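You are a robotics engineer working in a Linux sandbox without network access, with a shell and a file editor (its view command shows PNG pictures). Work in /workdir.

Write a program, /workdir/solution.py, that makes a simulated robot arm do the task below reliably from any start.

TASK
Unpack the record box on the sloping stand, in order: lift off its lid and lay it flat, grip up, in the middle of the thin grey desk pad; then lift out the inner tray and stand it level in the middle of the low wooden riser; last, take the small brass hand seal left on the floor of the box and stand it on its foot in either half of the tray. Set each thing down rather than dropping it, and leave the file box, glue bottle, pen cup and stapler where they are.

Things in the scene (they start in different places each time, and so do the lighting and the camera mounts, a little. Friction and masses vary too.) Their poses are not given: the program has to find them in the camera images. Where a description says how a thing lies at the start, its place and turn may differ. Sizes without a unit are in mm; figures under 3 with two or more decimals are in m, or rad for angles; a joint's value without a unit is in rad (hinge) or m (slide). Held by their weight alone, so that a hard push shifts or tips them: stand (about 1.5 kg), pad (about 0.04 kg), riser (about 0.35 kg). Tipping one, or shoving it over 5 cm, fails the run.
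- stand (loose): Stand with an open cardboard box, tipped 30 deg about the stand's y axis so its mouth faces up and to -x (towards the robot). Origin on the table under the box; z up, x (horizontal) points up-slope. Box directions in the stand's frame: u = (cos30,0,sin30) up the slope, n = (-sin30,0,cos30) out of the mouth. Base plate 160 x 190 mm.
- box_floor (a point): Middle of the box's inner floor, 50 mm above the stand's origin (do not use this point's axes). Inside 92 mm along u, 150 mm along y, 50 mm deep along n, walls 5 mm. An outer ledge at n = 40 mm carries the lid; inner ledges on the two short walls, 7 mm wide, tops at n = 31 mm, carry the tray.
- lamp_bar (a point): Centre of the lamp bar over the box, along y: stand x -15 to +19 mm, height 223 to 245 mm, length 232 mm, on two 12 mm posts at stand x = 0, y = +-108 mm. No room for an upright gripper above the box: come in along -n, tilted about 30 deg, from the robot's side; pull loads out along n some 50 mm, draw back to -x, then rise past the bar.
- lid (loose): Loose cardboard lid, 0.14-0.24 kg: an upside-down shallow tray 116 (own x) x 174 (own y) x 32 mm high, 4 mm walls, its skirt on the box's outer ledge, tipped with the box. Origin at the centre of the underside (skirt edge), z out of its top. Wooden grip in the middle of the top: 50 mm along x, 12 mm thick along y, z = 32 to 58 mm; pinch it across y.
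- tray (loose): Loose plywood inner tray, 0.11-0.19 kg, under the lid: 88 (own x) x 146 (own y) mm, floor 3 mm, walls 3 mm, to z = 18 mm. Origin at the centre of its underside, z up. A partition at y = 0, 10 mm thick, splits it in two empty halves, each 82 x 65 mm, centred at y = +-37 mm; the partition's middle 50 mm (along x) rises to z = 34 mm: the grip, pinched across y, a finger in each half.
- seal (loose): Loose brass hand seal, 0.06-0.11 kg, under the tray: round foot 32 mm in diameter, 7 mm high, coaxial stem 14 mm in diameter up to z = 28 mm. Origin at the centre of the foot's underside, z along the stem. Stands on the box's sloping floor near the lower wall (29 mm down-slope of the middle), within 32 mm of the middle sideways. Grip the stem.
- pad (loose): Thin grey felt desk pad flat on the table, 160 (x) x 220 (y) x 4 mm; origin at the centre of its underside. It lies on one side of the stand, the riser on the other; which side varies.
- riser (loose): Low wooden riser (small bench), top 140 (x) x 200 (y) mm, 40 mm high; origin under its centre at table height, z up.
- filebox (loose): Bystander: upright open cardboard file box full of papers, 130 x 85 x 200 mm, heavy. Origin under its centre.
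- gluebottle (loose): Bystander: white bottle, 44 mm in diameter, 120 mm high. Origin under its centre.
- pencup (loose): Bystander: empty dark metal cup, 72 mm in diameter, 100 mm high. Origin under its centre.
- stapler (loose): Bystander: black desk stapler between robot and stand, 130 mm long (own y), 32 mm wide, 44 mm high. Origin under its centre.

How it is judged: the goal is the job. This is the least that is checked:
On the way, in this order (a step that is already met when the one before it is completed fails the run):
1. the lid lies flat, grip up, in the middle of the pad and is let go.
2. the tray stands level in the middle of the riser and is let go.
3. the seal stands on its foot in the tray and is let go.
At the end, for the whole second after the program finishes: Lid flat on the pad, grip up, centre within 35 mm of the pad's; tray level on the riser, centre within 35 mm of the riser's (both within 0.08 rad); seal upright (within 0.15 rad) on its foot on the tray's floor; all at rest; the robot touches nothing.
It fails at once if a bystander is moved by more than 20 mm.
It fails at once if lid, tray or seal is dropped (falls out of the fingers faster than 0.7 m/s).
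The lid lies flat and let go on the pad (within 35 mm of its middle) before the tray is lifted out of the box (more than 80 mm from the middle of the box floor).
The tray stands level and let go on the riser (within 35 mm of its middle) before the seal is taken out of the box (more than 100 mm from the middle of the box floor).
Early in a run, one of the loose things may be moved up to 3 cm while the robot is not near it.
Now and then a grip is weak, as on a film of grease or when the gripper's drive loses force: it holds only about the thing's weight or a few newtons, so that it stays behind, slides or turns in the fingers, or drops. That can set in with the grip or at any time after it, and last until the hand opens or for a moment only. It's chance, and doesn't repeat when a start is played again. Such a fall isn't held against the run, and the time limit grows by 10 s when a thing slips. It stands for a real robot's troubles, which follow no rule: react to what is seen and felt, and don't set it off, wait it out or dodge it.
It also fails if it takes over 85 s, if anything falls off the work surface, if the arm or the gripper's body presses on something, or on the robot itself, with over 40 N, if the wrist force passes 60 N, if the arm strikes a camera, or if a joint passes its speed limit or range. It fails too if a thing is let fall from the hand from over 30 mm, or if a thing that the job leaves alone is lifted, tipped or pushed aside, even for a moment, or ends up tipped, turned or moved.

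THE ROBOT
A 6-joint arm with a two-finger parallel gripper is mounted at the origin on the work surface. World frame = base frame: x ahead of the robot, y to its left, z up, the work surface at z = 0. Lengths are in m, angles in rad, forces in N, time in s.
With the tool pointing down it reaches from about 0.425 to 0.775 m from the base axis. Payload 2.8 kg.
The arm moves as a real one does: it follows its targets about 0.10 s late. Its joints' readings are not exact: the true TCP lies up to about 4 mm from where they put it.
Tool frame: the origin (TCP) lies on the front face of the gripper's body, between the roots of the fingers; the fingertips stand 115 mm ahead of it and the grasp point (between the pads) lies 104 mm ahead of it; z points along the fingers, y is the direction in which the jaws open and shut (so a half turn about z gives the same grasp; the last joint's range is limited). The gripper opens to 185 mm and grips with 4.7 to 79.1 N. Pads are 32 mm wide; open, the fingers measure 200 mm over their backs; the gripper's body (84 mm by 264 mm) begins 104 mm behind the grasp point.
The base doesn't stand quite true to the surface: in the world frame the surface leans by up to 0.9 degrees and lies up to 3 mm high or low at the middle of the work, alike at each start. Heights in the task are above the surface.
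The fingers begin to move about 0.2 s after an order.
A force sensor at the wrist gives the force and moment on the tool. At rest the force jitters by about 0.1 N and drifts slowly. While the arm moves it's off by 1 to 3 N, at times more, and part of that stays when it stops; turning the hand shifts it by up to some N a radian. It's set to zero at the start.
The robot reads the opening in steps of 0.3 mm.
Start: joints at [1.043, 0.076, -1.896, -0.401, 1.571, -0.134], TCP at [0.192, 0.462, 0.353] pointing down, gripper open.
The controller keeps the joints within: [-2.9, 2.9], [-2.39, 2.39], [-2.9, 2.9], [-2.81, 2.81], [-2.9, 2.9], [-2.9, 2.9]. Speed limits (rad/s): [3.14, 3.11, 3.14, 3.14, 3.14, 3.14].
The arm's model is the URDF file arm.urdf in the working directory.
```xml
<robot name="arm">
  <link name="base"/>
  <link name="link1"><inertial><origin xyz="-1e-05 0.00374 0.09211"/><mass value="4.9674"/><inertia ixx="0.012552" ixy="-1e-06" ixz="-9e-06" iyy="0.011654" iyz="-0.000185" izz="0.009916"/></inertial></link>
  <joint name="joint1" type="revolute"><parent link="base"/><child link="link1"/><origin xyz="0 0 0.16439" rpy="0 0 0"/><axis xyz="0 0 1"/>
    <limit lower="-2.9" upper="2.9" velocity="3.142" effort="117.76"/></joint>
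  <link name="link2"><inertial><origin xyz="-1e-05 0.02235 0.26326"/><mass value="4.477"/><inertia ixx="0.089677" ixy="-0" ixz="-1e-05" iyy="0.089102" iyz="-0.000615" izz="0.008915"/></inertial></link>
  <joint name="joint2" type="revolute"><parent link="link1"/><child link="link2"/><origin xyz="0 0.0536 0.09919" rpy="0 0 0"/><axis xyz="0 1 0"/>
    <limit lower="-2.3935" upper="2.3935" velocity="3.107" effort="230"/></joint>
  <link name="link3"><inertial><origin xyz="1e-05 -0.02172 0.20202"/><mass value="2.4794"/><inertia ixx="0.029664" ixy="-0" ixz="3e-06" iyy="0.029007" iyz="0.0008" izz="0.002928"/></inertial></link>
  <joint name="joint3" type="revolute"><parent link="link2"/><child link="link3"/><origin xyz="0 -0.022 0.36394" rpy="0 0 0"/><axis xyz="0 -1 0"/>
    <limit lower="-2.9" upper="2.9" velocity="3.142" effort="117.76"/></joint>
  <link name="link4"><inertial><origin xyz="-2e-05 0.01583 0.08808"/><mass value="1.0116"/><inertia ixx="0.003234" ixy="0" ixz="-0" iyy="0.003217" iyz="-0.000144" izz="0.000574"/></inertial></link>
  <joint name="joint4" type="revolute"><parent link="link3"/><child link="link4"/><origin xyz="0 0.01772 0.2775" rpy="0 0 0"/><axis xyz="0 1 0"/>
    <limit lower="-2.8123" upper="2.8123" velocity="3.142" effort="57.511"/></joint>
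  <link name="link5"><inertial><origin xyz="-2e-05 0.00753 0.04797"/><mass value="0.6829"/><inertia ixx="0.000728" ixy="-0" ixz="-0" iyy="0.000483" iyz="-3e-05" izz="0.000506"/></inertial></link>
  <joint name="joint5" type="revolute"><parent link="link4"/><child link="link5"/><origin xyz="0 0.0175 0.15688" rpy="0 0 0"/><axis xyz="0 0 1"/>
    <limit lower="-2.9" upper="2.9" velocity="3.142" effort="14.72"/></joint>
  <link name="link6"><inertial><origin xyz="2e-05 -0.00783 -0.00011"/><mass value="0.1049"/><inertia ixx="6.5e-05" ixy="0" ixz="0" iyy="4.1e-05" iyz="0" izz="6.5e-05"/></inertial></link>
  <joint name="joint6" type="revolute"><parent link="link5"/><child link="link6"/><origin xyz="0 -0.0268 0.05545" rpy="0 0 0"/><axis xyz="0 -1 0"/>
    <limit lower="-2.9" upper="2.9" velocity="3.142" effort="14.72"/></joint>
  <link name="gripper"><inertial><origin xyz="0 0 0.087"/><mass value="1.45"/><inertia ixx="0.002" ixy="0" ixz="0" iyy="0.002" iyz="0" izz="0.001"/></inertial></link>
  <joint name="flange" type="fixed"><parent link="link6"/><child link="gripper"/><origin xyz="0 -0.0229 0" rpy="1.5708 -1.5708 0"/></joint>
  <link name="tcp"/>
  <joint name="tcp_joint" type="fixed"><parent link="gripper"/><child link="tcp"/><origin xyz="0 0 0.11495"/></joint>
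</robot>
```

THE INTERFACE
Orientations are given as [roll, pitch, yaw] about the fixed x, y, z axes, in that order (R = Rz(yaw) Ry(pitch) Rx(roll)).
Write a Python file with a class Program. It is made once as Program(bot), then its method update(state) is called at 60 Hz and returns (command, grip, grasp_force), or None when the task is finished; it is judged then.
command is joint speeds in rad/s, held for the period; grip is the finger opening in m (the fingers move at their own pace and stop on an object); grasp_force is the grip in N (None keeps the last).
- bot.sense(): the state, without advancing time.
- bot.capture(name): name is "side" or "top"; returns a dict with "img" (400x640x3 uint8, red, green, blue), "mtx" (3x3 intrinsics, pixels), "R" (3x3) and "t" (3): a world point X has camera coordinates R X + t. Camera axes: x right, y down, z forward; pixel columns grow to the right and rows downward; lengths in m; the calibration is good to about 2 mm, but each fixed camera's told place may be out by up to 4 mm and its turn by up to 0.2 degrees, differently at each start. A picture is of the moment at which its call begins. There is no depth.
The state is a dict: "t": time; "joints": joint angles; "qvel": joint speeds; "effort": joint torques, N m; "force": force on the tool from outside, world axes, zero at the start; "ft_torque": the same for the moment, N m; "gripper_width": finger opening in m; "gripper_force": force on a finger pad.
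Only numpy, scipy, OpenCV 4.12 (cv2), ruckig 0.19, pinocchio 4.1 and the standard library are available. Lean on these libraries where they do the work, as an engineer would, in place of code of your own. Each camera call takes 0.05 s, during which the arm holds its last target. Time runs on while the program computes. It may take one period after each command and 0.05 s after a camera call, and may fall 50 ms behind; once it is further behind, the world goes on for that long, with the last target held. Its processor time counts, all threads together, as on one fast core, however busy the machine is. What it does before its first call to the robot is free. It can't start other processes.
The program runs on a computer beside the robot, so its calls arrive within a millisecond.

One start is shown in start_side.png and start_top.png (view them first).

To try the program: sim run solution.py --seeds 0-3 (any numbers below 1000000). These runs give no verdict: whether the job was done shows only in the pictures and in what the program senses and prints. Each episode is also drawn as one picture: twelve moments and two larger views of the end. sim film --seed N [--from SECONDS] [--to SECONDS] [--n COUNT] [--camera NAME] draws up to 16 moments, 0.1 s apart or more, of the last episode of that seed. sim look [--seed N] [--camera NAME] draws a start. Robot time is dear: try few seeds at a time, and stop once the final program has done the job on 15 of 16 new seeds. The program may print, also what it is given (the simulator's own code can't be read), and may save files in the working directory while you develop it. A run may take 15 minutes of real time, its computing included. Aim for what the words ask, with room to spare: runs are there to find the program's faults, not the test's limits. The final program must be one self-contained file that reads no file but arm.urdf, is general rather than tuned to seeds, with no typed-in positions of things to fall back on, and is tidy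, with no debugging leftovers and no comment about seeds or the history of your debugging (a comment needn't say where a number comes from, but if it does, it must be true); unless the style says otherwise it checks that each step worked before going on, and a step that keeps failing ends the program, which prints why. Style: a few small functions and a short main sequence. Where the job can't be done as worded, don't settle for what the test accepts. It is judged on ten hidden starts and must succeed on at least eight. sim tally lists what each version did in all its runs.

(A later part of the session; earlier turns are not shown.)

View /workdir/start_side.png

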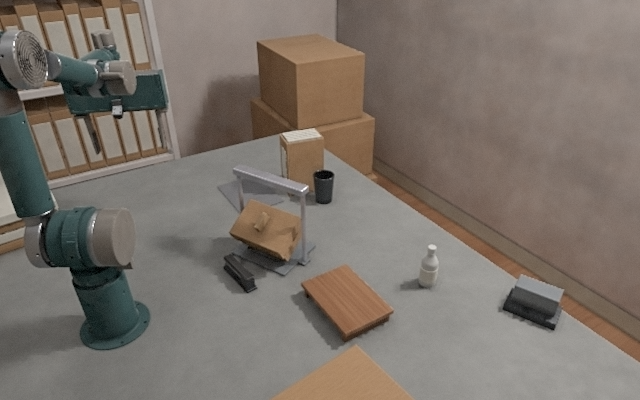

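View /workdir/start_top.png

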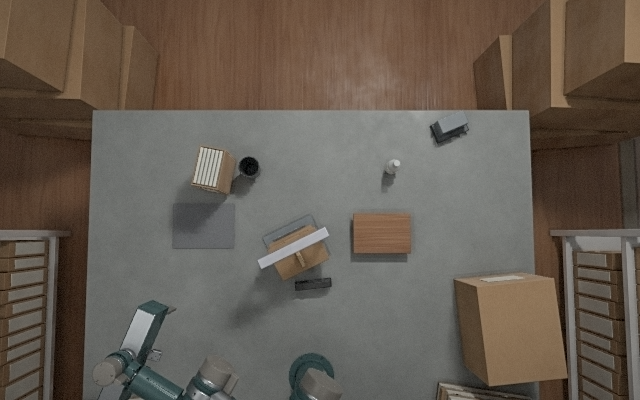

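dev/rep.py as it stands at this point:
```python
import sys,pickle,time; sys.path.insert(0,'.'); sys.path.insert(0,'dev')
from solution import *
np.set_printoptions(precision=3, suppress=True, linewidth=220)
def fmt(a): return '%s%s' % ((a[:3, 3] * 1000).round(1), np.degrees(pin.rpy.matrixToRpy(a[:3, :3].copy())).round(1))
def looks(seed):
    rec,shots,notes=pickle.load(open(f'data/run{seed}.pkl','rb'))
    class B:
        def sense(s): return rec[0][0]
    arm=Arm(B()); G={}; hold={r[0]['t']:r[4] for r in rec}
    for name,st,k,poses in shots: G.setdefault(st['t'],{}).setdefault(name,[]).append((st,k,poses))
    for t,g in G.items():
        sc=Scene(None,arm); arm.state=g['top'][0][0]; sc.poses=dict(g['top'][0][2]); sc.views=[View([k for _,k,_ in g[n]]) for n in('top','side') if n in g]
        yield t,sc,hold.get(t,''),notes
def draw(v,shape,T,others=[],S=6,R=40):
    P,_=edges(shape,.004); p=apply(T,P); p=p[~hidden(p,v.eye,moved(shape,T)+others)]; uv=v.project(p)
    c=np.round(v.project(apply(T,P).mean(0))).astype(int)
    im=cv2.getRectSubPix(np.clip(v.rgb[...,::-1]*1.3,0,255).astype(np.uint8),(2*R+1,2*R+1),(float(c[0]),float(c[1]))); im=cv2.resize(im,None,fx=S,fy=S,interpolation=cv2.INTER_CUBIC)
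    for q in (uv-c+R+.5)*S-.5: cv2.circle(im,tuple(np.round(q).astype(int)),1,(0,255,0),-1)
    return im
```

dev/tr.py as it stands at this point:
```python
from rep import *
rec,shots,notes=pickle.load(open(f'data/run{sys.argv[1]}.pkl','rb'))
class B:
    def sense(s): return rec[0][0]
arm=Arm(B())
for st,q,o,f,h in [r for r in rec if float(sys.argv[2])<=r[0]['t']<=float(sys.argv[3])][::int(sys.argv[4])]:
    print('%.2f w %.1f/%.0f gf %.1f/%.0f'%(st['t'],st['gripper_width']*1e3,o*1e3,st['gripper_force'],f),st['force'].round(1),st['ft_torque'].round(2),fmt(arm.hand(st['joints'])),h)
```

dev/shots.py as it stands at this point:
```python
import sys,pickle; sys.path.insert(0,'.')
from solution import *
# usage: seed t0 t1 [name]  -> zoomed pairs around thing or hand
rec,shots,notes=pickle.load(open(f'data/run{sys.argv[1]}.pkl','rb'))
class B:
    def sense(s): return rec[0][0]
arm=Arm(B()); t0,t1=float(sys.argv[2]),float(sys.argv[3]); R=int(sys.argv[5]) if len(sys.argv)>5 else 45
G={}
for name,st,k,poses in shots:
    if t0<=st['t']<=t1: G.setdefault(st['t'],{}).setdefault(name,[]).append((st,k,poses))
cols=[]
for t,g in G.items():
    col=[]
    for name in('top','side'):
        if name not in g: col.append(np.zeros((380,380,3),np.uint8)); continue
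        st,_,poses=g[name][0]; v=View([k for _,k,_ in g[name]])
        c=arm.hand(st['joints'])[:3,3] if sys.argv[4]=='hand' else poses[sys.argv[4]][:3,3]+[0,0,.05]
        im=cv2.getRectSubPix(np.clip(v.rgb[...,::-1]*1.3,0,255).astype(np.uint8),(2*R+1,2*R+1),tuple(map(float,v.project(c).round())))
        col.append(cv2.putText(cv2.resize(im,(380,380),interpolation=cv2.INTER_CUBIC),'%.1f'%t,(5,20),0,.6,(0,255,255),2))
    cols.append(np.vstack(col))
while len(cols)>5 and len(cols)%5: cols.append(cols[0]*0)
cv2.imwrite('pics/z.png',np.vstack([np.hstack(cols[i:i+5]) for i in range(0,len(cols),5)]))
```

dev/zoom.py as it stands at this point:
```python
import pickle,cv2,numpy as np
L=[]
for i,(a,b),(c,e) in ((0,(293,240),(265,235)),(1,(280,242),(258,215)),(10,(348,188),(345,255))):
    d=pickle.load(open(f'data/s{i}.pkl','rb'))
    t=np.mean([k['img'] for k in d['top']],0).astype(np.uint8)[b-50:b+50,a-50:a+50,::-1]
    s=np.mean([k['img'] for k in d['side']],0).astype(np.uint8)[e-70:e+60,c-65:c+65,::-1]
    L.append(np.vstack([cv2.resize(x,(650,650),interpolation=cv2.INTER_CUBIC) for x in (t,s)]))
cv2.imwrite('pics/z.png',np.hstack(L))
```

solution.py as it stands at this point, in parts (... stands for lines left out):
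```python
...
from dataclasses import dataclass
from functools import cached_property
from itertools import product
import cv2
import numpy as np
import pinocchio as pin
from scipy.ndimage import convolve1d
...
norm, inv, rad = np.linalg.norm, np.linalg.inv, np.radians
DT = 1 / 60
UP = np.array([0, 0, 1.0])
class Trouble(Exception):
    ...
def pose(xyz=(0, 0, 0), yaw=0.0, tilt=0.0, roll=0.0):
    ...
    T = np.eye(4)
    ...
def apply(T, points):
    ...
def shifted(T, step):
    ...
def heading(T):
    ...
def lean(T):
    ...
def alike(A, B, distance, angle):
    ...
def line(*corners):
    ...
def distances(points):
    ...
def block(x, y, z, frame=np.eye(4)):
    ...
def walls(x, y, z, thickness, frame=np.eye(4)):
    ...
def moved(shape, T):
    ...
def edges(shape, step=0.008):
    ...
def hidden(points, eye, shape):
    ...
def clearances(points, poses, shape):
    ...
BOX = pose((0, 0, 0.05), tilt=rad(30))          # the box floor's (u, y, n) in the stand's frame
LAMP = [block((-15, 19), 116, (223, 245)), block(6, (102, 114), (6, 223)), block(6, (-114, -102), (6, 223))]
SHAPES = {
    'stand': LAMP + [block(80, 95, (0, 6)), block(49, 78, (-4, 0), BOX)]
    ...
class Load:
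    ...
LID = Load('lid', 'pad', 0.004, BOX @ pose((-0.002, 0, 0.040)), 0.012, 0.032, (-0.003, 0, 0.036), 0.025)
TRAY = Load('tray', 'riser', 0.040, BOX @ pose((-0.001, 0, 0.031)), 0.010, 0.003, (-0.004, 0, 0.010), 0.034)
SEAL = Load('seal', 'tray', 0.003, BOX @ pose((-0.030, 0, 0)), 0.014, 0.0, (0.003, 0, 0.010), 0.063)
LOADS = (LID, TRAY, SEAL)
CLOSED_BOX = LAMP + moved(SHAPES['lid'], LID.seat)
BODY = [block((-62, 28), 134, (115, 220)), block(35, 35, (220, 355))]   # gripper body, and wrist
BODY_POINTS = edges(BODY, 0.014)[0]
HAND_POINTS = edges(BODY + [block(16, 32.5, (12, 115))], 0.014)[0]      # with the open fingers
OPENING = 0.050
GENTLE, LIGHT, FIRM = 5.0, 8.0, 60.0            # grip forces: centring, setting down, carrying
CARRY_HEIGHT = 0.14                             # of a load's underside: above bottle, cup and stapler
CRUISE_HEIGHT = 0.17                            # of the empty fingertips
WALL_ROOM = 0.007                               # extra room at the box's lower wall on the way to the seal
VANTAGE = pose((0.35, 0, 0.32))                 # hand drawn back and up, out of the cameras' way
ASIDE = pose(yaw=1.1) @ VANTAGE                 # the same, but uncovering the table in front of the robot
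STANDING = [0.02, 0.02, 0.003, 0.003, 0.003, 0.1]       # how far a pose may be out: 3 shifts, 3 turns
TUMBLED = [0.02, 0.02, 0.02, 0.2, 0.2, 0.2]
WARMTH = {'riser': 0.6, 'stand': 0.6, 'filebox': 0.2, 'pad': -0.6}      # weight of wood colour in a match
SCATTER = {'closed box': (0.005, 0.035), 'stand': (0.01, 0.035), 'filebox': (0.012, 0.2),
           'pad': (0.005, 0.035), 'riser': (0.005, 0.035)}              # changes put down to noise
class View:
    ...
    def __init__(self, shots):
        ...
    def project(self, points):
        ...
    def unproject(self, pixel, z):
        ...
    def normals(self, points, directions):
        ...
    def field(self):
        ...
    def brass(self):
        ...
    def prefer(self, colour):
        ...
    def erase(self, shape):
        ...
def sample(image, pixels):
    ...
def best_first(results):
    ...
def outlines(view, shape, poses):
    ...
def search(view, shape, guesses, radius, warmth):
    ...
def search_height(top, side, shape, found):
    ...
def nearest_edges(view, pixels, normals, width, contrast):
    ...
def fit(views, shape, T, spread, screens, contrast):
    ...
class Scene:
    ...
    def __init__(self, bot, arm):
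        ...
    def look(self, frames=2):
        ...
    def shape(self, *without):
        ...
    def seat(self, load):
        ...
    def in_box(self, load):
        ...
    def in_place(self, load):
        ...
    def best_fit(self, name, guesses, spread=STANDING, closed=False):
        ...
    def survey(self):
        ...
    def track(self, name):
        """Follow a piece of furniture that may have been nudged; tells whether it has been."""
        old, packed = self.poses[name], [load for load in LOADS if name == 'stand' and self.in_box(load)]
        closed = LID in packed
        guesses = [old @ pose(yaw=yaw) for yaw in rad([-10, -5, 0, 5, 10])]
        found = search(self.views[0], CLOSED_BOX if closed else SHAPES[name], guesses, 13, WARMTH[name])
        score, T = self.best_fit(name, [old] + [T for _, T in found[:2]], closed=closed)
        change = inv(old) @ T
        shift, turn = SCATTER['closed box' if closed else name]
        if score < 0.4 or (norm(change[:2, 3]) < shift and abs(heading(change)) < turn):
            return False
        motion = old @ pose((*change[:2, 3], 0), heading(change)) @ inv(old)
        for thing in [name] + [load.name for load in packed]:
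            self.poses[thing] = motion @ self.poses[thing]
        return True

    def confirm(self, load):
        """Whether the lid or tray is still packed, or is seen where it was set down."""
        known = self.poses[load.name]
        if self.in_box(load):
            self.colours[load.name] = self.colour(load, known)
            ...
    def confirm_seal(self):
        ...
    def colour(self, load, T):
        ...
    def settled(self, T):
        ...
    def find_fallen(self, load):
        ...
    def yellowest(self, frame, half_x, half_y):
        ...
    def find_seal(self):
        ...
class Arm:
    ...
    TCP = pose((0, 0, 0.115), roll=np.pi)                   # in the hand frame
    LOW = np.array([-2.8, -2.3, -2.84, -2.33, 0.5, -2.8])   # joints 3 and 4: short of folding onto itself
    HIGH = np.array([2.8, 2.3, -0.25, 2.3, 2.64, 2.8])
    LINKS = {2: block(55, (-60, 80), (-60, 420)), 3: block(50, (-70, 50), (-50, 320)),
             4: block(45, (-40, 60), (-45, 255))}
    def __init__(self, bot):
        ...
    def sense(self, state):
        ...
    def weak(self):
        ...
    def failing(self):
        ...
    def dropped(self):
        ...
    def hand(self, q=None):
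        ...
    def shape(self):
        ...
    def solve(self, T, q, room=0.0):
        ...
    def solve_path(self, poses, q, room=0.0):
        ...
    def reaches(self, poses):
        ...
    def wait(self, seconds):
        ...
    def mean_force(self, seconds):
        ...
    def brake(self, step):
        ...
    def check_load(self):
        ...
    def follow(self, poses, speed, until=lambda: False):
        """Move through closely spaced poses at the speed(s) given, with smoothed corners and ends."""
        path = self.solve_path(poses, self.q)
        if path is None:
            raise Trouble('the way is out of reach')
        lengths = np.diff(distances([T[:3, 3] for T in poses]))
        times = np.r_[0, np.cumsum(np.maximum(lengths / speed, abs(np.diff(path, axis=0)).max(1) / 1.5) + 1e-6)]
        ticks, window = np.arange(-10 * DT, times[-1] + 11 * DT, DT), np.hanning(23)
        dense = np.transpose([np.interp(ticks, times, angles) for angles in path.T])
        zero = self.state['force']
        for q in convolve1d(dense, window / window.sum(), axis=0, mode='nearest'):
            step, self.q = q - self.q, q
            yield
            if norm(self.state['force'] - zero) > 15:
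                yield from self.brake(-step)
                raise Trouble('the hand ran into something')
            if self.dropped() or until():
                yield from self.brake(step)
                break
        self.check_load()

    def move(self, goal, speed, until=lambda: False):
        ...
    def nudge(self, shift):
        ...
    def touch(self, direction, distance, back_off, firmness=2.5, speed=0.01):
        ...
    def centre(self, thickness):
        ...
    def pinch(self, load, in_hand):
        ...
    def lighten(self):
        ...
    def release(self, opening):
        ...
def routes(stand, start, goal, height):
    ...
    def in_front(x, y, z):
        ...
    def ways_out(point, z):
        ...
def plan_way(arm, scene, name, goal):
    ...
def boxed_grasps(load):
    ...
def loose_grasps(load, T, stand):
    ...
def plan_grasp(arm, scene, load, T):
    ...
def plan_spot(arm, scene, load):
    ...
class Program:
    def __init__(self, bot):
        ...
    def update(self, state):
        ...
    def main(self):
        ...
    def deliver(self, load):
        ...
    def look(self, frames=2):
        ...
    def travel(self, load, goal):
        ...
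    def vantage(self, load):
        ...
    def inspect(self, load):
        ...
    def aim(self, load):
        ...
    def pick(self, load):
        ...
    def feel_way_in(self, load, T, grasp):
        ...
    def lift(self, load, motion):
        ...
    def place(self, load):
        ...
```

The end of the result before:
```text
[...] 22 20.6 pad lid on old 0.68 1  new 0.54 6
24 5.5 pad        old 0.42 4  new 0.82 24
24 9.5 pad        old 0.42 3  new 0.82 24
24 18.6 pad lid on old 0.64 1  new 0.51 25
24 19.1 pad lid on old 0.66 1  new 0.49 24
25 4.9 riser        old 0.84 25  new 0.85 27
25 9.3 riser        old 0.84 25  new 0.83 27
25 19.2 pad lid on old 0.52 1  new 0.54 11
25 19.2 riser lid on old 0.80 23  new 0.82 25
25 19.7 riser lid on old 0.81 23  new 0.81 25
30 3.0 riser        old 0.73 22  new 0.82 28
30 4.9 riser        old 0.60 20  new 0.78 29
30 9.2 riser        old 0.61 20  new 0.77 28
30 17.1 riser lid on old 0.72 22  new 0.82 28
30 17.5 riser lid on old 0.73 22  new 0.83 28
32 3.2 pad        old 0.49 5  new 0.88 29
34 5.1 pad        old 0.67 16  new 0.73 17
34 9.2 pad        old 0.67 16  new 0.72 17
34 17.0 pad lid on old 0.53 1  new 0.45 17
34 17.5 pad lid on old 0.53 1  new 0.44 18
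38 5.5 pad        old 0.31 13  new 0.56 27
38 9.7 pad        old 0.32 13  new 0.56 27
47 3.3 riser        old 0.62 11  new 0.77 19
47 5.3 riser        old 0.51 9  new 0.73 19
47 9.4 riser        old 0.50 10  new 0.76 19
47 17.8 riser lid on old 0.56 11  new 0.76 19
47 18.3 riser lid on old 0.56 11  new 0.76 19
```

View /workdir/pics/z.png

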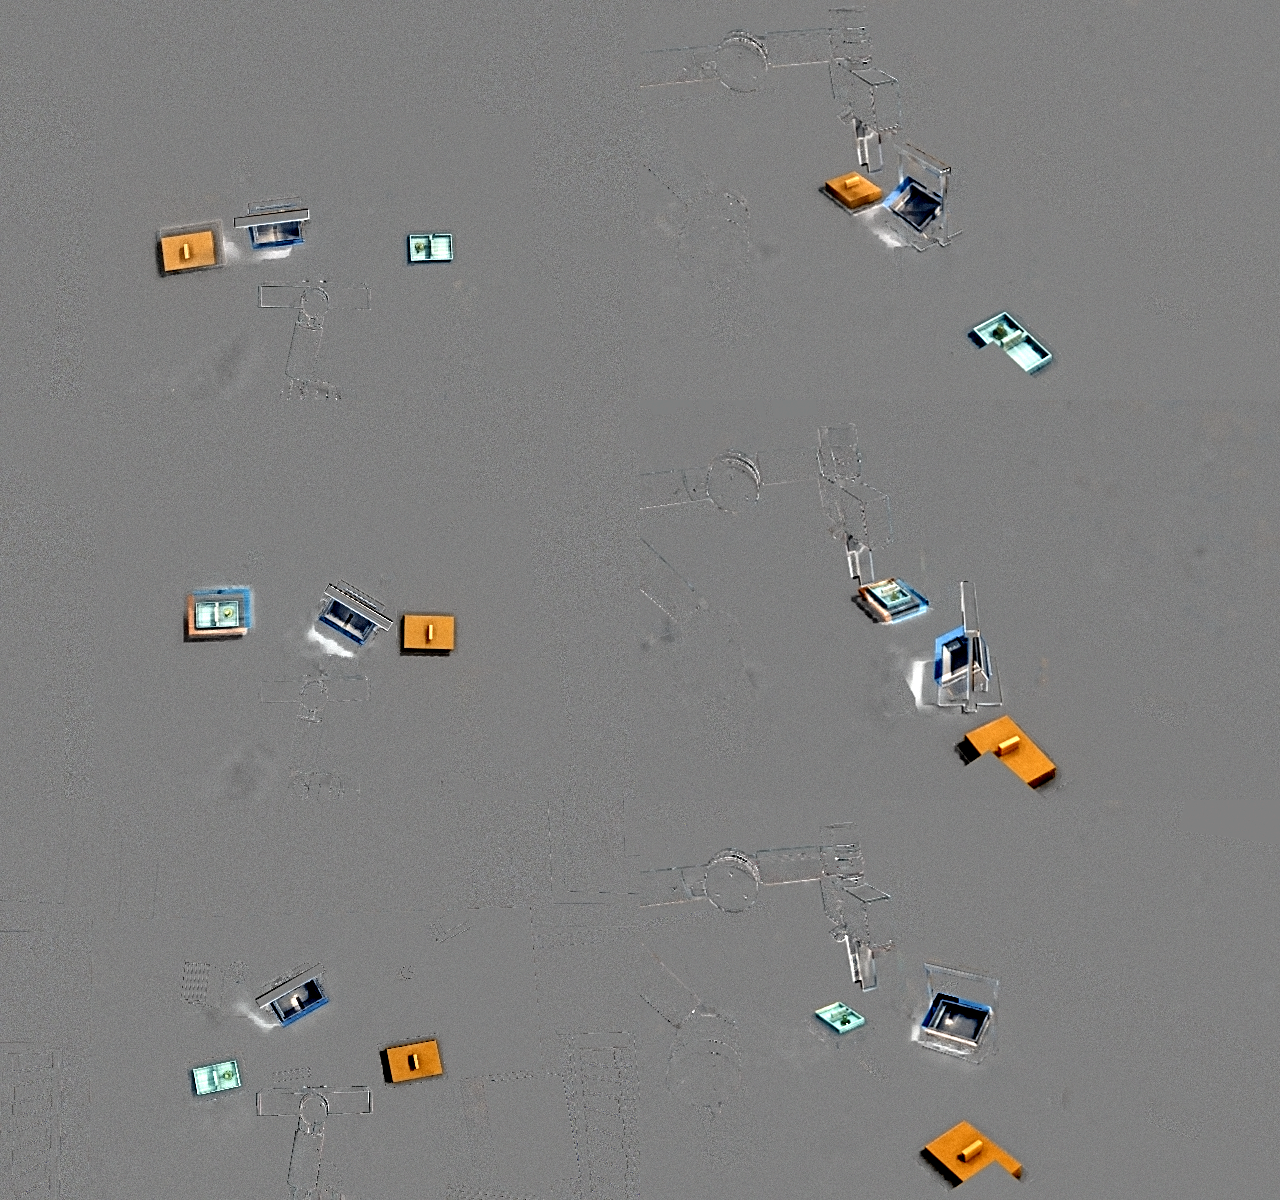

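```bash
cd /workdir && cat > dev/t24.py <<'E'
from rep import *
for seed in (34,25,30,47,38,11):
    L=[l for l in looks(seed) if len(l[1].views)==2][1:]
    S=L[0][1].poses['stand']; out=''
    for t,sc,hold,_ in L:
        v=sc.views[0]; Ts=[]
        s,T=fit([v],[LAMP[0],block(80,95,(0,6))],S,[.02,.02,1e-5,1e-5,1e-5,.1],moved(SHAPES['stand'][1:3]+SHAPES['stand'][4:]+moved(SHAPES['lid'],LID.seat),S)+sc.arm.shape(),.05)
        d=inv(S)@T; out+=' | %4.1f %4.1f %4.1f %4.1f'%(t,d[0,3]*1e3,d[1,3]*1e3,np.degrees(heading(d)))
    print(seed,out)
E
python3 dev/t24.py; python3 dev/tr.py 34 5.5 10 0.1
```

```text
34  |  3.0 -0.2 -0.8  0.1 |  5.1 -0.4 -0.8  0.2 |  9.2 -2.5 -1.7  0.1 | 17.0 -1.6 -1.7  0.0 | 17.5 -1.9 -1.3  0.0 | 23.5 -2.5 -0.5 -0.1 | 31.9 -2.5 -0.6 -0.3 | 32.4 -2.3 -1.4 -0.3 | 49.0 -2.3 -1.6 -0.2
25  |  2.9  1.7 -3.5  0.5 |  4.9  1.4 -3.7  0.4 |  9.3 -0.6 -4.2  0.2 | 19.2 -0.5 -4.2  0.3 | 19.7 -0.2 -4.3  0.3 | 25.6 -1.1 -5.2  0.4 | 33.6 -0.9 -4.6  0.3 | 34.1 -1.0 -4.5  0.3 | 50.5 -1.1 -4.5  0.3
30  |  3.0  1.2  0.8 -0.6 |  4.9  1.6  0.9 -0.7 |  9.2 -0.9  0.4 -0.2 | 17.1 -0.8  1.2 -0.4 | 17.5 -1.3  0.9 -0.3 | 24.6 -0.4  0.4  0.1 | 31.9 -0.2  0.7 -0.3 | 32.4 -0.4  0.5 -0.3 | 47.8  0.0  0.6 -0.3
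47  |  3.3  3.1  0.8  1.0 |  5.3  4.5  0.8  0.9 |  9.4 -0.3  1.4  0.4 | 17.8  0.6  2.2  0.0 | 18.3 -0.2  1.6  0.1 | 24.3 -0.6  0.5 -0.2 | 31.6 -0.3  2.4 -0.3 | 32.1 -1.1  0.6 -0.1 | 48.6 -0.1  2.1 -0.3
38  |  3.2  2.5 -0.3  0.5 |  5.5  2.6 -0.4  0.7 |  9.7  1.0 -0.9  0.2 | 17.5  0.7 -0.8  0.0 | 17.9  0.9 -0.7  0.1 | 23.9  0.5 -0.9  0.1 | 34.7 -0.3 -0.8  0.3 | 35.2 -0.1 -0.6  0.3 | 53.4 -0.3 -1.3  0.2
11  |  3.4 -5.9 -4.2 -0.0 |  5.5 -5.6 -2.2  0.0 |  9.7 -3.1 -2.1  0.4 | 17.5 -4.4 -2.3  0.3 | 18.0 -4.0 -2.1  0.2 | 24.1 -4.0 -2.3  0.4 | 32.0 -4.1 -2.6  0.4 | 32.4 -4.2 -2.6  0.3 | 48.3 -4.4 -2.4  0.5
Traceback (most recent call last):
  File "/workdir/dev/tr.py", line 6, in <module>
    for st,q,o,f,h in [r for r in rec if float(sys.argv[2])<=r[0]['t']<=float(sys.argv[3])][::int(sys.argv[4])]:
                                                                                              ~~~^^^^^^^^^^^^^
ValueError: invalid literal for int() with base 10: '0.1'
```

```bash
cd /workdir && cat > dev/t25.py <<'E'
from rep import *
rows=[]
for seed in (34,25):
    L=[l for l in looks(seed) if len(l[1].views)==2]
    c=L[1][1].views[0].project(L[1][1].poses['stand'][:3,3]+[0,0,.15]); r=[]
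    for (t0,a,_,_),(t,b,_,_) in zip(L,L[1:]):
        if t-t0<1: continue
        d=np.clip(128+(b.views[0].rgb-a.views[0].rgb)*3,0,255).astype(np.uint8)[...,::-1]
        r.append(cv2.putText(cv2.resize(cv2.getRectSubPix(np.ascontiguousarray(d),(100,100),tuple(map(float,c.round()))),(200,200)),'%.0f-%.0f'%(t0,t),(4,18),0,.6,(0,255,255),2))
    rows.append(np.hstack(r))
cv2.imwrite('pics/z.png',np.vstack(rows))
E
python3 dev/t25.py; python3 dev/tr.py 34 6.5 9.4 5
```

View /workdir/pics/z.png

```text
6.50 w 50.0/50 gf 0.0/5 [ 0.6  0.2 -0.3] [-0.11  0.59  0.  ] [496.8 125.3 120.1][  0.  -24.9   7.9] 
6.58 w 50.0/50 gf 0.0/5 [ 0.4  0.4 -0.1] [-0.11  0.56  0.  ] [497.2 125.3 119.3][  0.  -24.9   7.9] 
6.67 w 50.0/50 gf 0.0/5 [0.2 0.3 0.2] [-0.1   0.57  0.  ] [497.6 125.4 118.5][  0.  -24.9   7.9] 
6.75 w 50.0/50 gf 0.0/5 [0.1 0.3 0.3] [-0.1   0.57 -0.02] [498.  125.4 117.8][  0.  -24.9   7.9] 
6.83 w 50.0/50 gf 0.0/5 [0.3 0.4 0.1] [-0.11  0.57 -0.  ] [498.4 125.4 117. ][  0.  -24.9   7.9] 
6.92 w 50.0/50 gf 0.0/5 [ 0.1  0.2 -0. ] [-0.08  0.56 -0.02] [498.9 125.5 116.3][  0.  -24.9   7.9] 
7.00 w 50.0/50 gf 0.0/5 [ 0.6  0.2 -0.1] [-0.1   0.58 -0.01] [499.3 125.5 115.6][  0.  -24.9   7.9] 
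7.08 w 50.0/50 gf 0.0/5 [ 0.5 -0.   0.1] [-0.09  0.58 -0.  ] [499.7 125.6 114.9][  0.  -24.9   7.9] 
7.17 w 50.0/50 gf 3.5/5 [-4.9 -0.6  4.7] [-0.05  1.2   0.16] [500.1 125.6 114.3][  0.  -24.9   7.9] 
7.25 w 50.0/50 gf 3.6/5 [-4.  -0.3  5.9] [0.06 0.89 0.15] [500.3 125.7 114.2][  0.  -24.9   7.9] 
7.33 w 50.0/50 gf 3.6/5 [-4.  -0.2  5.8] [0.07 0.9  0.14] [500.3 125.7 114.2][  0.  -24.9   7.9] 
7.42 w 50.0/50 gf 0.1/5 [0.6 0.1 0.7] [-0.11  0.54 -0.01] [500.5 125.7 114.8][  0.  -25.    7.9] 
7.50 w 50.0/50 gf 0.0/5 [-0.1  0.4  0.1] [-0.09  0.6  -0.01] [500.6 125.7 116.2][  0.  -25.    7.9] 
7.58 w 50.0/0 gf 0.0/5 [0.2 0.2 0.2] [-0.1   0.56 -0.01] [500.8 125.7 117.6][  0.  -25.2   7.9] 
7.67 w 50.0/0 gf 0.0/5 [ 0.2 -0.2 -0.1] [-0.11  0.59 -0.02] [500.4 125.7 117.8][  0.  -25.1   7.9] 
7.75 w 50.0/0 gf 0.0/5 [0.1 0.2 0. ] [-0.11  0.61  0.01] [499.7 125.6 117.4][  0.  -25.    7.9] 
7.83 w 41.1/0 gf 0.0/5 [0.4 0.2 0. ] [-0.11  0.59  0.  ] [499.2 125.5 117.1][  0.  -25.    7.9] 
7.92 w 26.5/0 gf 0.0/5 [ 0.3  0.3 -0. ] [-0.09  0.6  -0.01] [499.  125.5 117. ][  0.  -24.9   7.9] 
8.00 w 12.2/0 gf 6.3/5 [-0.6  4.3  0.2] [-0.07  0.48  0.19] [498.8 125.9 117. ][  0.1 -24.9   7.9] 
8.08 w 12.2/0 gf 5.0/5 [ 1.5  0.3 -1.1] [-0.05  0.42  0.12] [498.8 125.9 117. ][  0.1 -24.9   7.9] 
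8.17 w 11.9/0 gf 59.9/60 [0.4 1.9 1.3] [0.77 0.48 0.34] [498.8 126.  117. ][  0.1 -24.9   7.8] 
8.25 w 11.9/0 gf 59.9/60 [-0.4  2.5  0.2] [0.71 0.75 0.38] [498.8 126.  117.1][  0.1 -24.9   7.8] 
8.33 w 11.9/0 gf 59.9/60 [0.7 2.9 0.7] [0.77 0.47 0.36] [498.8 126.  117. ][  0.1 -24.9   7.8] 
8.42 w 11.9/0 gf 59.9/60 [0.7 3.  0.7] [0.78 0.43 0.36] [498.8 126.  117. ][  0.1 -24.9   7.8] 
8.50 w 11.9/0 gf 59.9/60 [0.8 3.  0.7] [0.78 0.42 0.37] [498.8 126.  117. ][  0.1 -24.9   7.8] lid
8.58 w 11.9/0 gf 59.9/60 [0.7 2.8 0.9] [0.77 0.41 0.31] [498.7 126.  117.1][  0.1 -24.9   7.8] lid
8.67 w 11.9/0 gf 59.9/60 [ 3.5  2.7 -0.5] [ 0.69 -0.14  0.29] [498.5 125.9 117.2][  0.1 -24.9   7.9] lid
8.75 w 11.9/0 gf 59.9/60 [ 3.3  2.7 -3.2] [0.15 0.23 0.12] [497.  125.3 118. ][ -0.  -24.7   7.8] lid
8.83 w 11.9/0 gf 59.9/60 [ 1.8  1.2 -2.1] [-0.07  0.49  0.  ] [494.2 124.8 122.1][ -0.1 -24.6   7.8] lid
8.92 w 11.9/0 gf 59.9/60 [ 0.8 -0.1 -2.1] [-0.13  0.83 -0.  ] [490.7 124.4 129.1][ -0.1 -24.6   7.8] lid
9.00 w 11.9/0 gf 59.9/60 [ 0.5 -0.  -1.2] [-0.13  0.8   0.  ] [488.2 124.1 136. ][ -0.1 -24.8   7.9] lid
9.08 w 11.9/0 gf 59.9/60 [-0.5 -0.1 -1.4] [-0.11  0.79  0.01] [487.2 124.  139.7][ -0.1 -25.    7.9] lid
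9.17 w 11.9/0 gf 59.9/60 [-0.2  0.2 -2.4] [-0.14  0.85 -0.02] [486.9 123.9 139.7][ -0.1 -24.9   7.9] lid
9.25 w 11.9/0 gf 59.9/60 [ 0.4  0.3 -2. ] [-0.12  0.79 -0.01] [486.9 123.9 139.6][ -0.1 -24.9   7.9] lid
```

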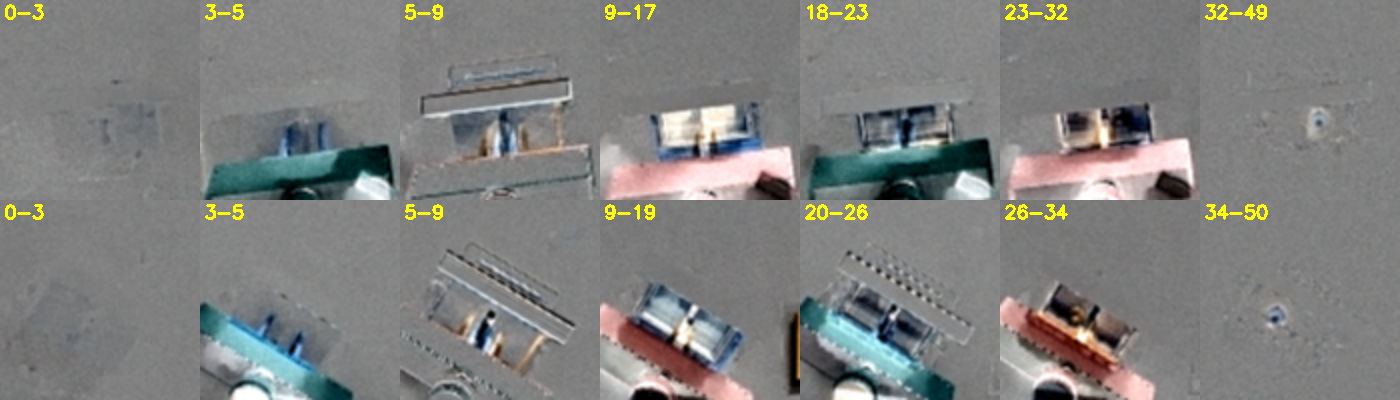

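```bash
cd /workdir && python3 - <<'E'
s=open('solution.py').read()
def rep(a,b):
    global s
    assert s.count(a)==1,(a,s.count(a)); s=s.replace(a,b)
rep('''        guesses = [old @ pose(yaw=yaw) for yaw in rad([-10, -5, 0, 5, 10])]
        found = search(self.views[0], CLOSED_BOX if closed else SHAPES[name], guesses, 13, WARMTH[name])
        score, T = self.best_fit(name, [old] + [T for _, T in found[:2]], closed=closed)
        change = inv(old) @ T
        shift, turn = SCATTER['closed box' if closed else name]
        if score < 0.4 or (norm(change[:2, 3]) < shift and abs(heading(change)) < turn):
            return False
        motion''','''        shift, turn = SCATTER['closed box' if closed else name]

        def unmoved(T):
            return norm((T - old)[:2, 3]) < shift and abs(heading(inv(old) @ T)) < turn

        guesses = [old @ pose(yaw=yaw) for yaw in rad([-10, -5, 0, 5, 10])]
        found = search(self.views[0], CLOSED_BOX if closed else SHAPES[name], guesses, 13, WARMTH[name])
        fits = [self.best_fit(name, [T], closed=closed) for T in [old] + [T for _, T in found[:2]]]
        score, T = best_first((score + 0.08 * unmoved(T), T) for score, T in fits)[0]   # a move must be plain
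        if score < 0.4 or unmoved(T):
            return False
        change = inv(old) @ T
        motion''')
open('solution.py','w').write(s)
E
cat > dev/t26.py <<'E'
from rep import *
for seed in (7,10,11,12,13,16,18,22,24,25,30,32,34,38,47):
    out=''; P=None
    for t,sc,hold,notes in looks(seed):
        if 'pad' not in sc.poses: continue
        P=P or dict(sc.poses)
        for n in('pad','riser','stand','filebox'): sc.poses[n]=P[n]
        if t>6: sc.poses['stand']=list(looks(seed))[0][1].poses.get('stand',sc.poses['stand'])
        for name in ('pad','riser') if not hold or t<12 else ():
            old=sc.poses[name]
            if t<23 and sc.track(name): out+=' %.1f %s %.0f;'%(t,name,1000*norm((sc.poses[name]-old)[:2,3])); P[name]=sc.poses[name]
    print(seed,out)
E
python3 dev/t26.py; python3 -m pyflakes solution.py 2>&1 | head; awk 'length>120' solution.py; wc -l solution.py
```

```text
7  5.2 riser 24;
10  4.8 riser 17;
11  3.4 pad 23;
12  5.2 pad 25;
13  4.9 riser 25;
16  5.5 pad 30;
18  3.3 riser 16; 18.4 pad 7;
22  5.4 pad 15;
24  5.5 pad 24;
25  4.9 riser 27;
30  3.0 riser 28;
32  3.2 pad 29;
34  5.1 pad 17;
38  5.5 pad 27;
47  3.3 riser 19;
910 solution.py
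```

```bash
cd /workdir && awk '/^seed 33: /{buf=""} {buf=buf"\n"$0} /^seed 34: /{if(b33)last=buf; b33=0} /^seed 33: /{b33=1} END{print last}' all_logs.txt | grep -v " fit " | sed -n 18,70p | cut -c1-200; sim film --seed 33 --from 40 --to 52 --n 12 --camera side
```

```text
     35.3 inplace tray [-0.  0. 46.][-0.1 -0.   0. ]
     35.8 yellow 0.813 [441.5 -92.2  34.1][  0.  -29.8 -30.4]
     35.8 grasp [11.  0. 73.][ 0. 14.  0.] [10.  0. 10.][ 0. 14.  0.] [ 3.  0. 10.][ 0. 14.  0.] [ 4.  0. 73.][ 0. 14.  0.]
     40.3 touch [ 0.4 -0.3 -0.9] 8.653 [-1.159  1.027  2.65 ]
     42.0 touch [-0.7  0.4 -0.5] 11.372 [-1.218  1.062  2.769]
     43.9 spot [392.5 332.3  49.7][ 0.   0.  -4.3]
     45.5 INJECT [365.8  68.6 148.6][ -0.3  14.3 -22.6]
     45.8 WEAK seal 0.000 60.000 0.015
    At 46.1 s: the seal slipped out of the fingers.
     47.9 yellow 0.195 [451.4 -84.   36.6][  0.  -29.8 -30.4]
     47.9 yellow 0.277 [372.3 423.6  49.7][ 0.   0.  -4.3]
     47.9 yellow 0.325 [372.2 435.7  40.7][ 0.1  0.  -4.3]
     47.9 yellow 0.185 [ 432.  -306.5   38.1][  0.    0.  -11.1]
     47.9 yellow 0.769 [301.2 220.4  -1.5][  0.    0.  -30.4]
     47.9 grasp [ 0.  3. 50.][ 0. -0. 90.] [ 0.  3. 10.][ 0. -0. 90.] [ 0.  3. 10.][ 0. -0. 90.] [ 0.  3. 50.][ 0. -0. 90.]
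    At 55.2 s: the hand ran into something.
     57.0 yellow 0.199 [464.5 -61.6  36.6][  0.  -29.8 -30.4]
     57.0 yellow 0.274 [372.3 423.6  49.7][ 0.   0.  -4.3]
     57.0 yellow 0.330 [372.2 435.7  40.7][ 0.1  0.  -4.3]
     57.0 yellow 0.183 [ 434.3 -304.9   38.1][  0.    0.  -11.1]
     57.0 yellow 0.760 [301.2 220.4  -1.5][  0.    0.  -30.4]
     57.0 grasp [ 0.  3. 50.][ 0. -0. 90.] [ 0.  3. 10.][ 0. -0. 90.] [ 0.  3. 10.][ 0. -0. 90.] [ 0.  3. 50.][ 0. -0. 90.]
    At 64.4 s: the hand ran into something.
     66.2 yellow 0.203 [461.5 -66.8  36.6][  0.  -29.8 -30.4]
     66.2 yellow 0.272 [372.3 423.6  49.7][ 0.   0.  -4.3]
     66.2 yellow 0.322 [372.2 435.7  40.7][ 0.1  0.  -4.3]
     66.2 yellow 0.194 [ 432.4 -304.5   38.1][  0.    0.  -11.1]
     66.2 yellow 0.748 [301.2 220.4  -1.5][  0.    0.  -30.4]
     66.2 grasp [ 0.  3. 50.][ 0. -0. 90.] [ 0.  3. 10.][ 0. -0. 90.] [ 0.  3. 10.][ 0. -0. 90.] [ 0.  3. 50.][ 0. -0. 90.]
    At 73.6 s: the hand ran into something.
     75.3 yellow 0.202 [461.5 -66.8  36.6][  0.  -29.8 -30.4]
     75.3 yellow 0.271 [372.3 423.6  49.7][ 0.   0.  -4.3]
     75.3 yellow 0.329 [372.2 435.7  40.7][ 0.1  0.  -4.3]
     75.3 yellow 0.182 [ 348.4 -286.1   38.1][  0.    0.  -11.1]
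     75.3 yellow 0.758 [301.2 220.4  -1.5][  0.    0.  -30.4]
     75.3 grasp [ 0.  3. 50.][ 0. -0. 90.] [ 0.  3. 10.][ 0. -0. 90.] [ 0.  3. 10.][ 0. -0. 90.] [ 0.  3. 50.][ 0. -0. 90.]
    At 82.7 s: the hand ran into something.
    ID 646044
     84.6 yellow 0.205 [461.5 -66.8  36.6][  0.  -29.8 -30.4]
     84.6 yellow 0.274 [372.3 423.6  49.7][ 0.   0.  -4.3]
     84.6 yellow 0.328 [372.2 435.7  40.7][ 0.1  0.  -4.3]
     84.6 yellow 0.187 [ 432.  -306.5   38.1][  0.    0.  -11.1]
     84.6 yellow 0.761 [301.2 220.4  -1.5][  0.    0.  -30.4]
     84.6 grasp [ 0.  3. 50.][ 0. -0. 90.] [ 0.  3. 10.][ 0. -0. 90.] [ 0.  3. 10.][ 0. -0. 90.] [ 0.  3. 50.][ 0. -0. 90.]
    At 92.0 s: the hand ran into something.
    Giving up: could not get the seal onto the tray: the hand ran into something.
    ID 646044
seed 34: ran (48.86 s, 4.34 s of it while the program computed)
picture: /workdir/pics/part_1_33.png
```

View /workdir/pics/part_1_33.png

```bash
cd /workdir && python3 dev/shots.py 33 47 58 seal 25; python3 dev/tr.py 33 52.5 56 8
```

View /workdir/pics/z.png

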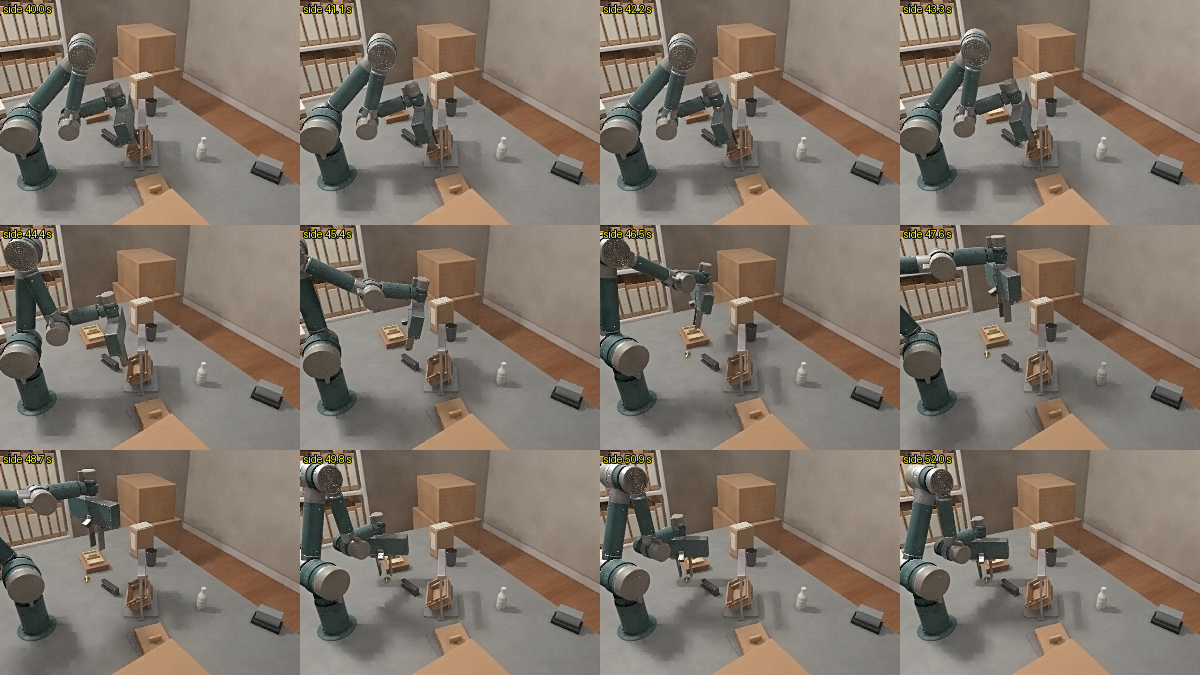

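```text
52.50 w 50.0/50 gf 0.0/60 [ 0.2  0.  -0.2] [-0.01 -0.02  0.01] [303.4 223.3  23.4][-0.1 -0.1 59.6] 
52.63 w 50.0/50 gf 0.0/60 [-0.3  0.1 -0.1] [-0.01 -0.02  0.01] [303.4 223.3  22.1][-0.1 -0.1 59.6] 
52.77 w 50.0/50 gf 0.0/60 [ 0.2 -0.4 -0.3] [-0.01 -0.   -0.  ] [303.4 223.3  20.7][-0.1 -0.1 59.6] 
52.90 w 50.0/50 gf 0.0/60 [ 0.  -0.4 -0.1] [-0.01  0.   -0.  ] [303.4 223.3  19.4][-0.1 -0.1 59.6] 
53.03 w 50.0/50 gf 0.0/60 [-0.  -0.2 -0.3] [-0.01 -0.   -0.  ] [303.4 223.3  18.1][-0.1 -0.1 59.6] 
53.17 w 50.0/50 gf 0.0/60 [-0.1 -0.  -0.1] [-0.01 -0.01 -0.01] [303.4 223.3  16.7][-0.1 -0.1 59.6] 
53.30 w 50.0/50 gf 0.0/60 [ 0.  -0.3  0. ] [-0.01 -0.01 -0.01] [303.4 223.3  15.4][-0.1 -0.1 59.6] 
53.43 w 50.0/50 gf 0.0/60 [-0.2 -0.5  0.3] [-0.02 -0.01  0.02] [303.4 223.3  14.1][-0.1 -0.1 59.6] 
53.57 w 50.0/50 gf 0.0/60 [-0.1 -0.3 -0.4] [0.   0.   0.01] [303.4 223.3  12.7][-0.1 -0.1 59.6] 
53.70 w 50.0/50 gf 0.0/60 [-0.2 -0.2  0. ] [ 0.01 -0.01  0.01] [303.4 223.3  11.4][-0.1 -0.1 59.6] 
53.83 w 50.0/50 gf 0.0/60 [ 0.1 -0.1  0. ] [-0. -0.  0.] [303.4 223.3  10.1][-0.1 -0.1 59.6] 
53.97 w 50.0/50 gf 0.0/60 [-0.1  0.1 -0.4] [-0.02  0.01 -0.01] [303.4 223.3   8.7][-0.1 -0.1 59.6] 
54.10 w 50.0/50 gf 0.0/60 [ 0.2 -0.1  0.1] [-0.  0.  0.] [303.4 223.3   7.4][-0.1 -0.1 59.6] 
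54.23 w 50.0/50 gf 0.0/60 [ 0.  -0.3  0.6] [-0.   -0.01 -0.02] [303.4 223.3   6.1][-0.1 -0.1 59.6] 
54.37 w 50.0/50 gf 9.5/60 [-4.3 -4.3 19. ] [-0.65  1.48  0.16] [303.4 223.3   5.9][-0.1 -0.1 59.6] 
54.50 w 50.0/50 gf 7.7/60 [-4.  -3.7 15.4] [-0.59  1.32  0.15] [303.4 223.3   5.9][-0.1 -0.2 59.6] 
54.63 w 50.0/50 gf 7.7/60 [-3.9 -3.7 15.4] [-0.57  1.32  0.14] [303.4 223.3   5.9][-0.1 -0.2 59.6] 
54.77 w 50.0/50 gf 7.7/60 [-3.8 -3.7 15.4] [-0.58  1.31  0.16] [303.4 223.3   5.9][-0.1 -0.1 59.6] 
54.90 w 50.0/50 gf 7.7/60 [-3.8 -3.7 15.4] [-0.59  1.31  0.14] [303.4 223.3   5.9][-0.1 -0.1 59.6] 
55.03 w 50.0/50 gf 7.7/60 [-3.7 -3.6 15.5] [-0.58  1.31  0.15] [303.4 223.3   5.9][-0.1 -0.2 59.6] 
55.17 w 50.0/50 gf 0.0/60 [-1.2 -0.8 -0.7] [-0.04  0.07 -0.01] [302.2 222.7   6.1][ 0.   0.  59.6] 
55.30 w 50.0/50 gf 0.0/60 [ 0.2 -0.3 -0.1] [ 0.01 -0.02 -0.  ] [302.2 222.7   6.5][ 0.   0.  59.6] 
55.43 w 50.0/50 gf 0.0/60 [1.2 0.6 0.3] [ 0.05 -0.12 -0.02] [302.3 222.8   6.6][ 0.   0.  59.6] 
55.57 w 50.0/50 gf 0.0/60 [-0.9  0.5 -4.1] [-0.02  0.01  0.01] [298.6 220.9  12.7][ 0.5  0.7 59.6] 
55.70 w 50.0/50 gf 0.0/60 [ 0.3 -1.3 -1.4] [ 0.01 -0.04 -0.01] [300.1 221.7  37.5][ 0.3  0.5 59.6] 
55.83 w 50.0/50 gf 0.0/60 [ 0.1  0.4 -0.3] [-0.01 -0.03  0.  ] [301.7 222.4  66.4][ 0.1  0.2 59.6] 
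55.97 w 50.0/50 gf 0.0/60 [ 0.3 -0.5 -0.5] [-0.01 -0.01 -0.02] [301.8 222.5  94.6][ 0.1  0.2 59.6]
```

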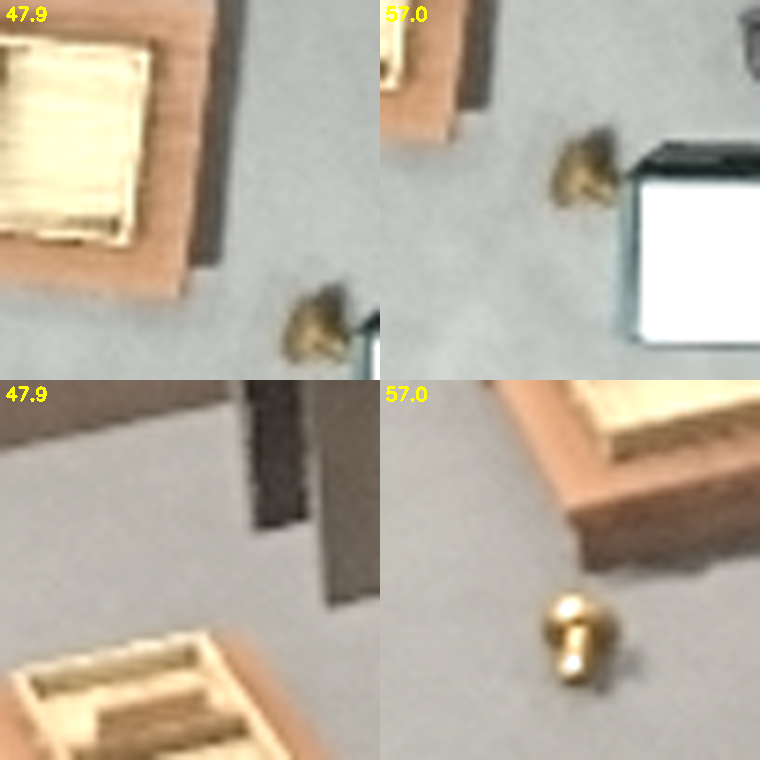

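```bash
cd /workdir && python3 - <<'E'
s=open('solution.py').read()
a="""            if norm(self.state['force'] - zero) > 15:
"""
b="""            if min(norm(self.state['force'] - zero), norm(self.state['force'])) > 15:   # new force, not relief
"""
assert s.count(a)==1; open('solution.py','w').write(s.replace(a,b))
E
python3 - <<'E'
import ast,re
s=open('/workdir/solution.py').read(); t=ast.parse(s)
names=set()
for n in ast.walk(t):
    if isinstance(n,(ast.FunctionDef,ast.ClassDef)): names.add(n.name)
    if isinstance(n,ast.Name) and isinstance(n.ctx,ast.Store): names.add(n.id)
    if isinstance(n,ast.arg): names.add(n.arg)
print('used once:',[n for n in names if len(re.findall(r'\b'+n+r'\b',s))<2])
print('longest functions',sorted((n.end_lineno-n.lineno+1,n.name) for n in ast.walk(t) if isinstance(n,ast.FunctionDef))[-5:], sum(isinstance(n,ast.FunctionDef) for n in ast.walk(t)))
E
awk 'length>120' solution.py; md5sum solution.py; sim run solution.py --seeds 100-103 | tee final1.txt
```

```text
used once: ['Program']
longest functions [(20, 'follow'), (20, 'track'), (23, 'plan_way'), (24, 'pick'), (25, 'fit')] 89
fdc3df5def17b65fc582079094b6c9a7  solution.py
seed 100: ran (49.33 s, 2.34 s of it while the program computed)
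  peaks (forces smoothed over 0.04 s; joint_speed as a share of its limit): {'wrist_N': 9.46, 'joint_speed': 0.48}
  printed:
    Done: the lid is on the pad, the tray on the riser and the seal in the tray.
seed 101: ran (49.56 s, 1.88 s of it while the program computed)
  peaks (forces smoothed over 0.04 s; joint_speed as a share of its limit): {'wrist_N': 8.78, 'joint_speed': 0.48}
  printed:
    Done: the lid is on the pad, the tray on the riser and the seal in the tray.
seed 102: ran (55.08 s, 2.27 s of it while the program computed)
  peaks (forces smoothed over 0.04 s; joint_speed as a share of its limit): {'wrist_N': 8.13, 'joint_speed': 0.49}
  printed:
    The grip on the seal is weak: gripping again.
    Done: the lid is on the pad, the tray on the riser and the seal in the tray.
seed 103: ran (51.57 s, 2.58 s of it while the program computed)
  peaks (forces smoothed over 0.04 s; joint_speed as a share of its limit): {'wrist_N': 10.45, 'joint_speed': 0.48}
  printed:
    The grip on the lid is weak: gripping again.
    Done: the lid is on the pad, the tray on the riser and the seal in the tray.
seed 100 drawn, picture: /workdir/pics/film_115_100.png
seed 101 drawn, picture: /workdir/pics/film_115_101.png
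seed 102 drawn, picture: /workdir/pics/film_115_102.png
seed 103 drawn, picture: /workdir/pics/film_115_103.png
4 run
```

View /workdir/pics/film_115_100.png

```bash
cd /workdir && python3 -c "
import cv2;print(cv2.imread('pics/film_115_100.png').shape)"; sim film --seed 100 --from 49 --n 1 --camera side; sim film --help
```

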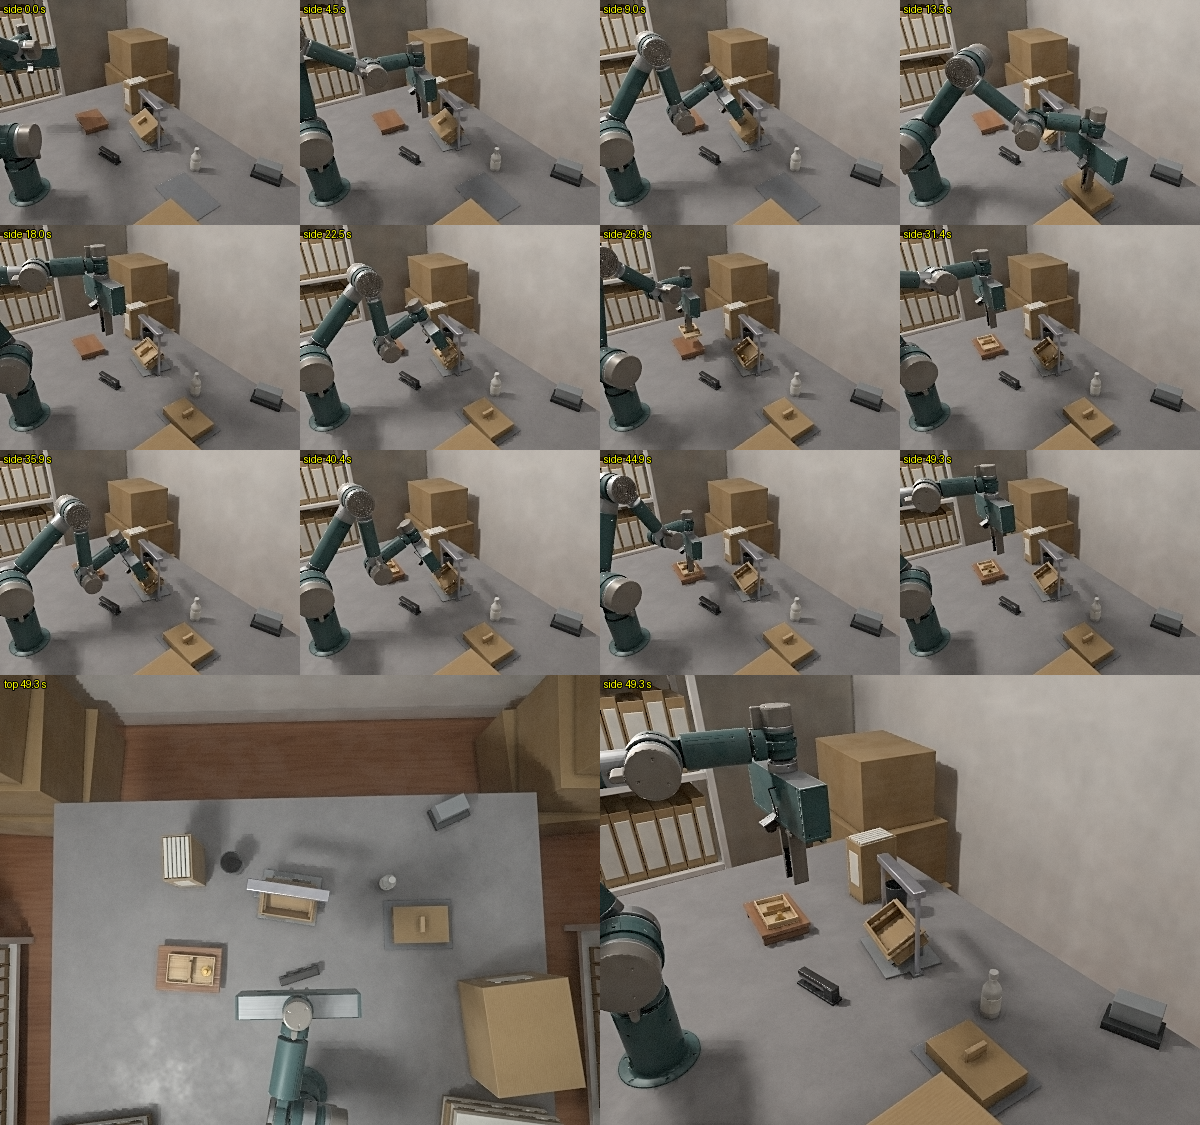

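```text
(1125, 1200, 3)
picture: /workdir/pics/part_2_100.png
usage: sim film [-h] [--seed SEED] [--from START] [--to STOP] [--n N]
                [--camera CAMERA]

options:
  -h, --help       show this help message and exit
  --seed SEED
  --from START
  --to STOP
  --n N
  --camera CAMERA
```

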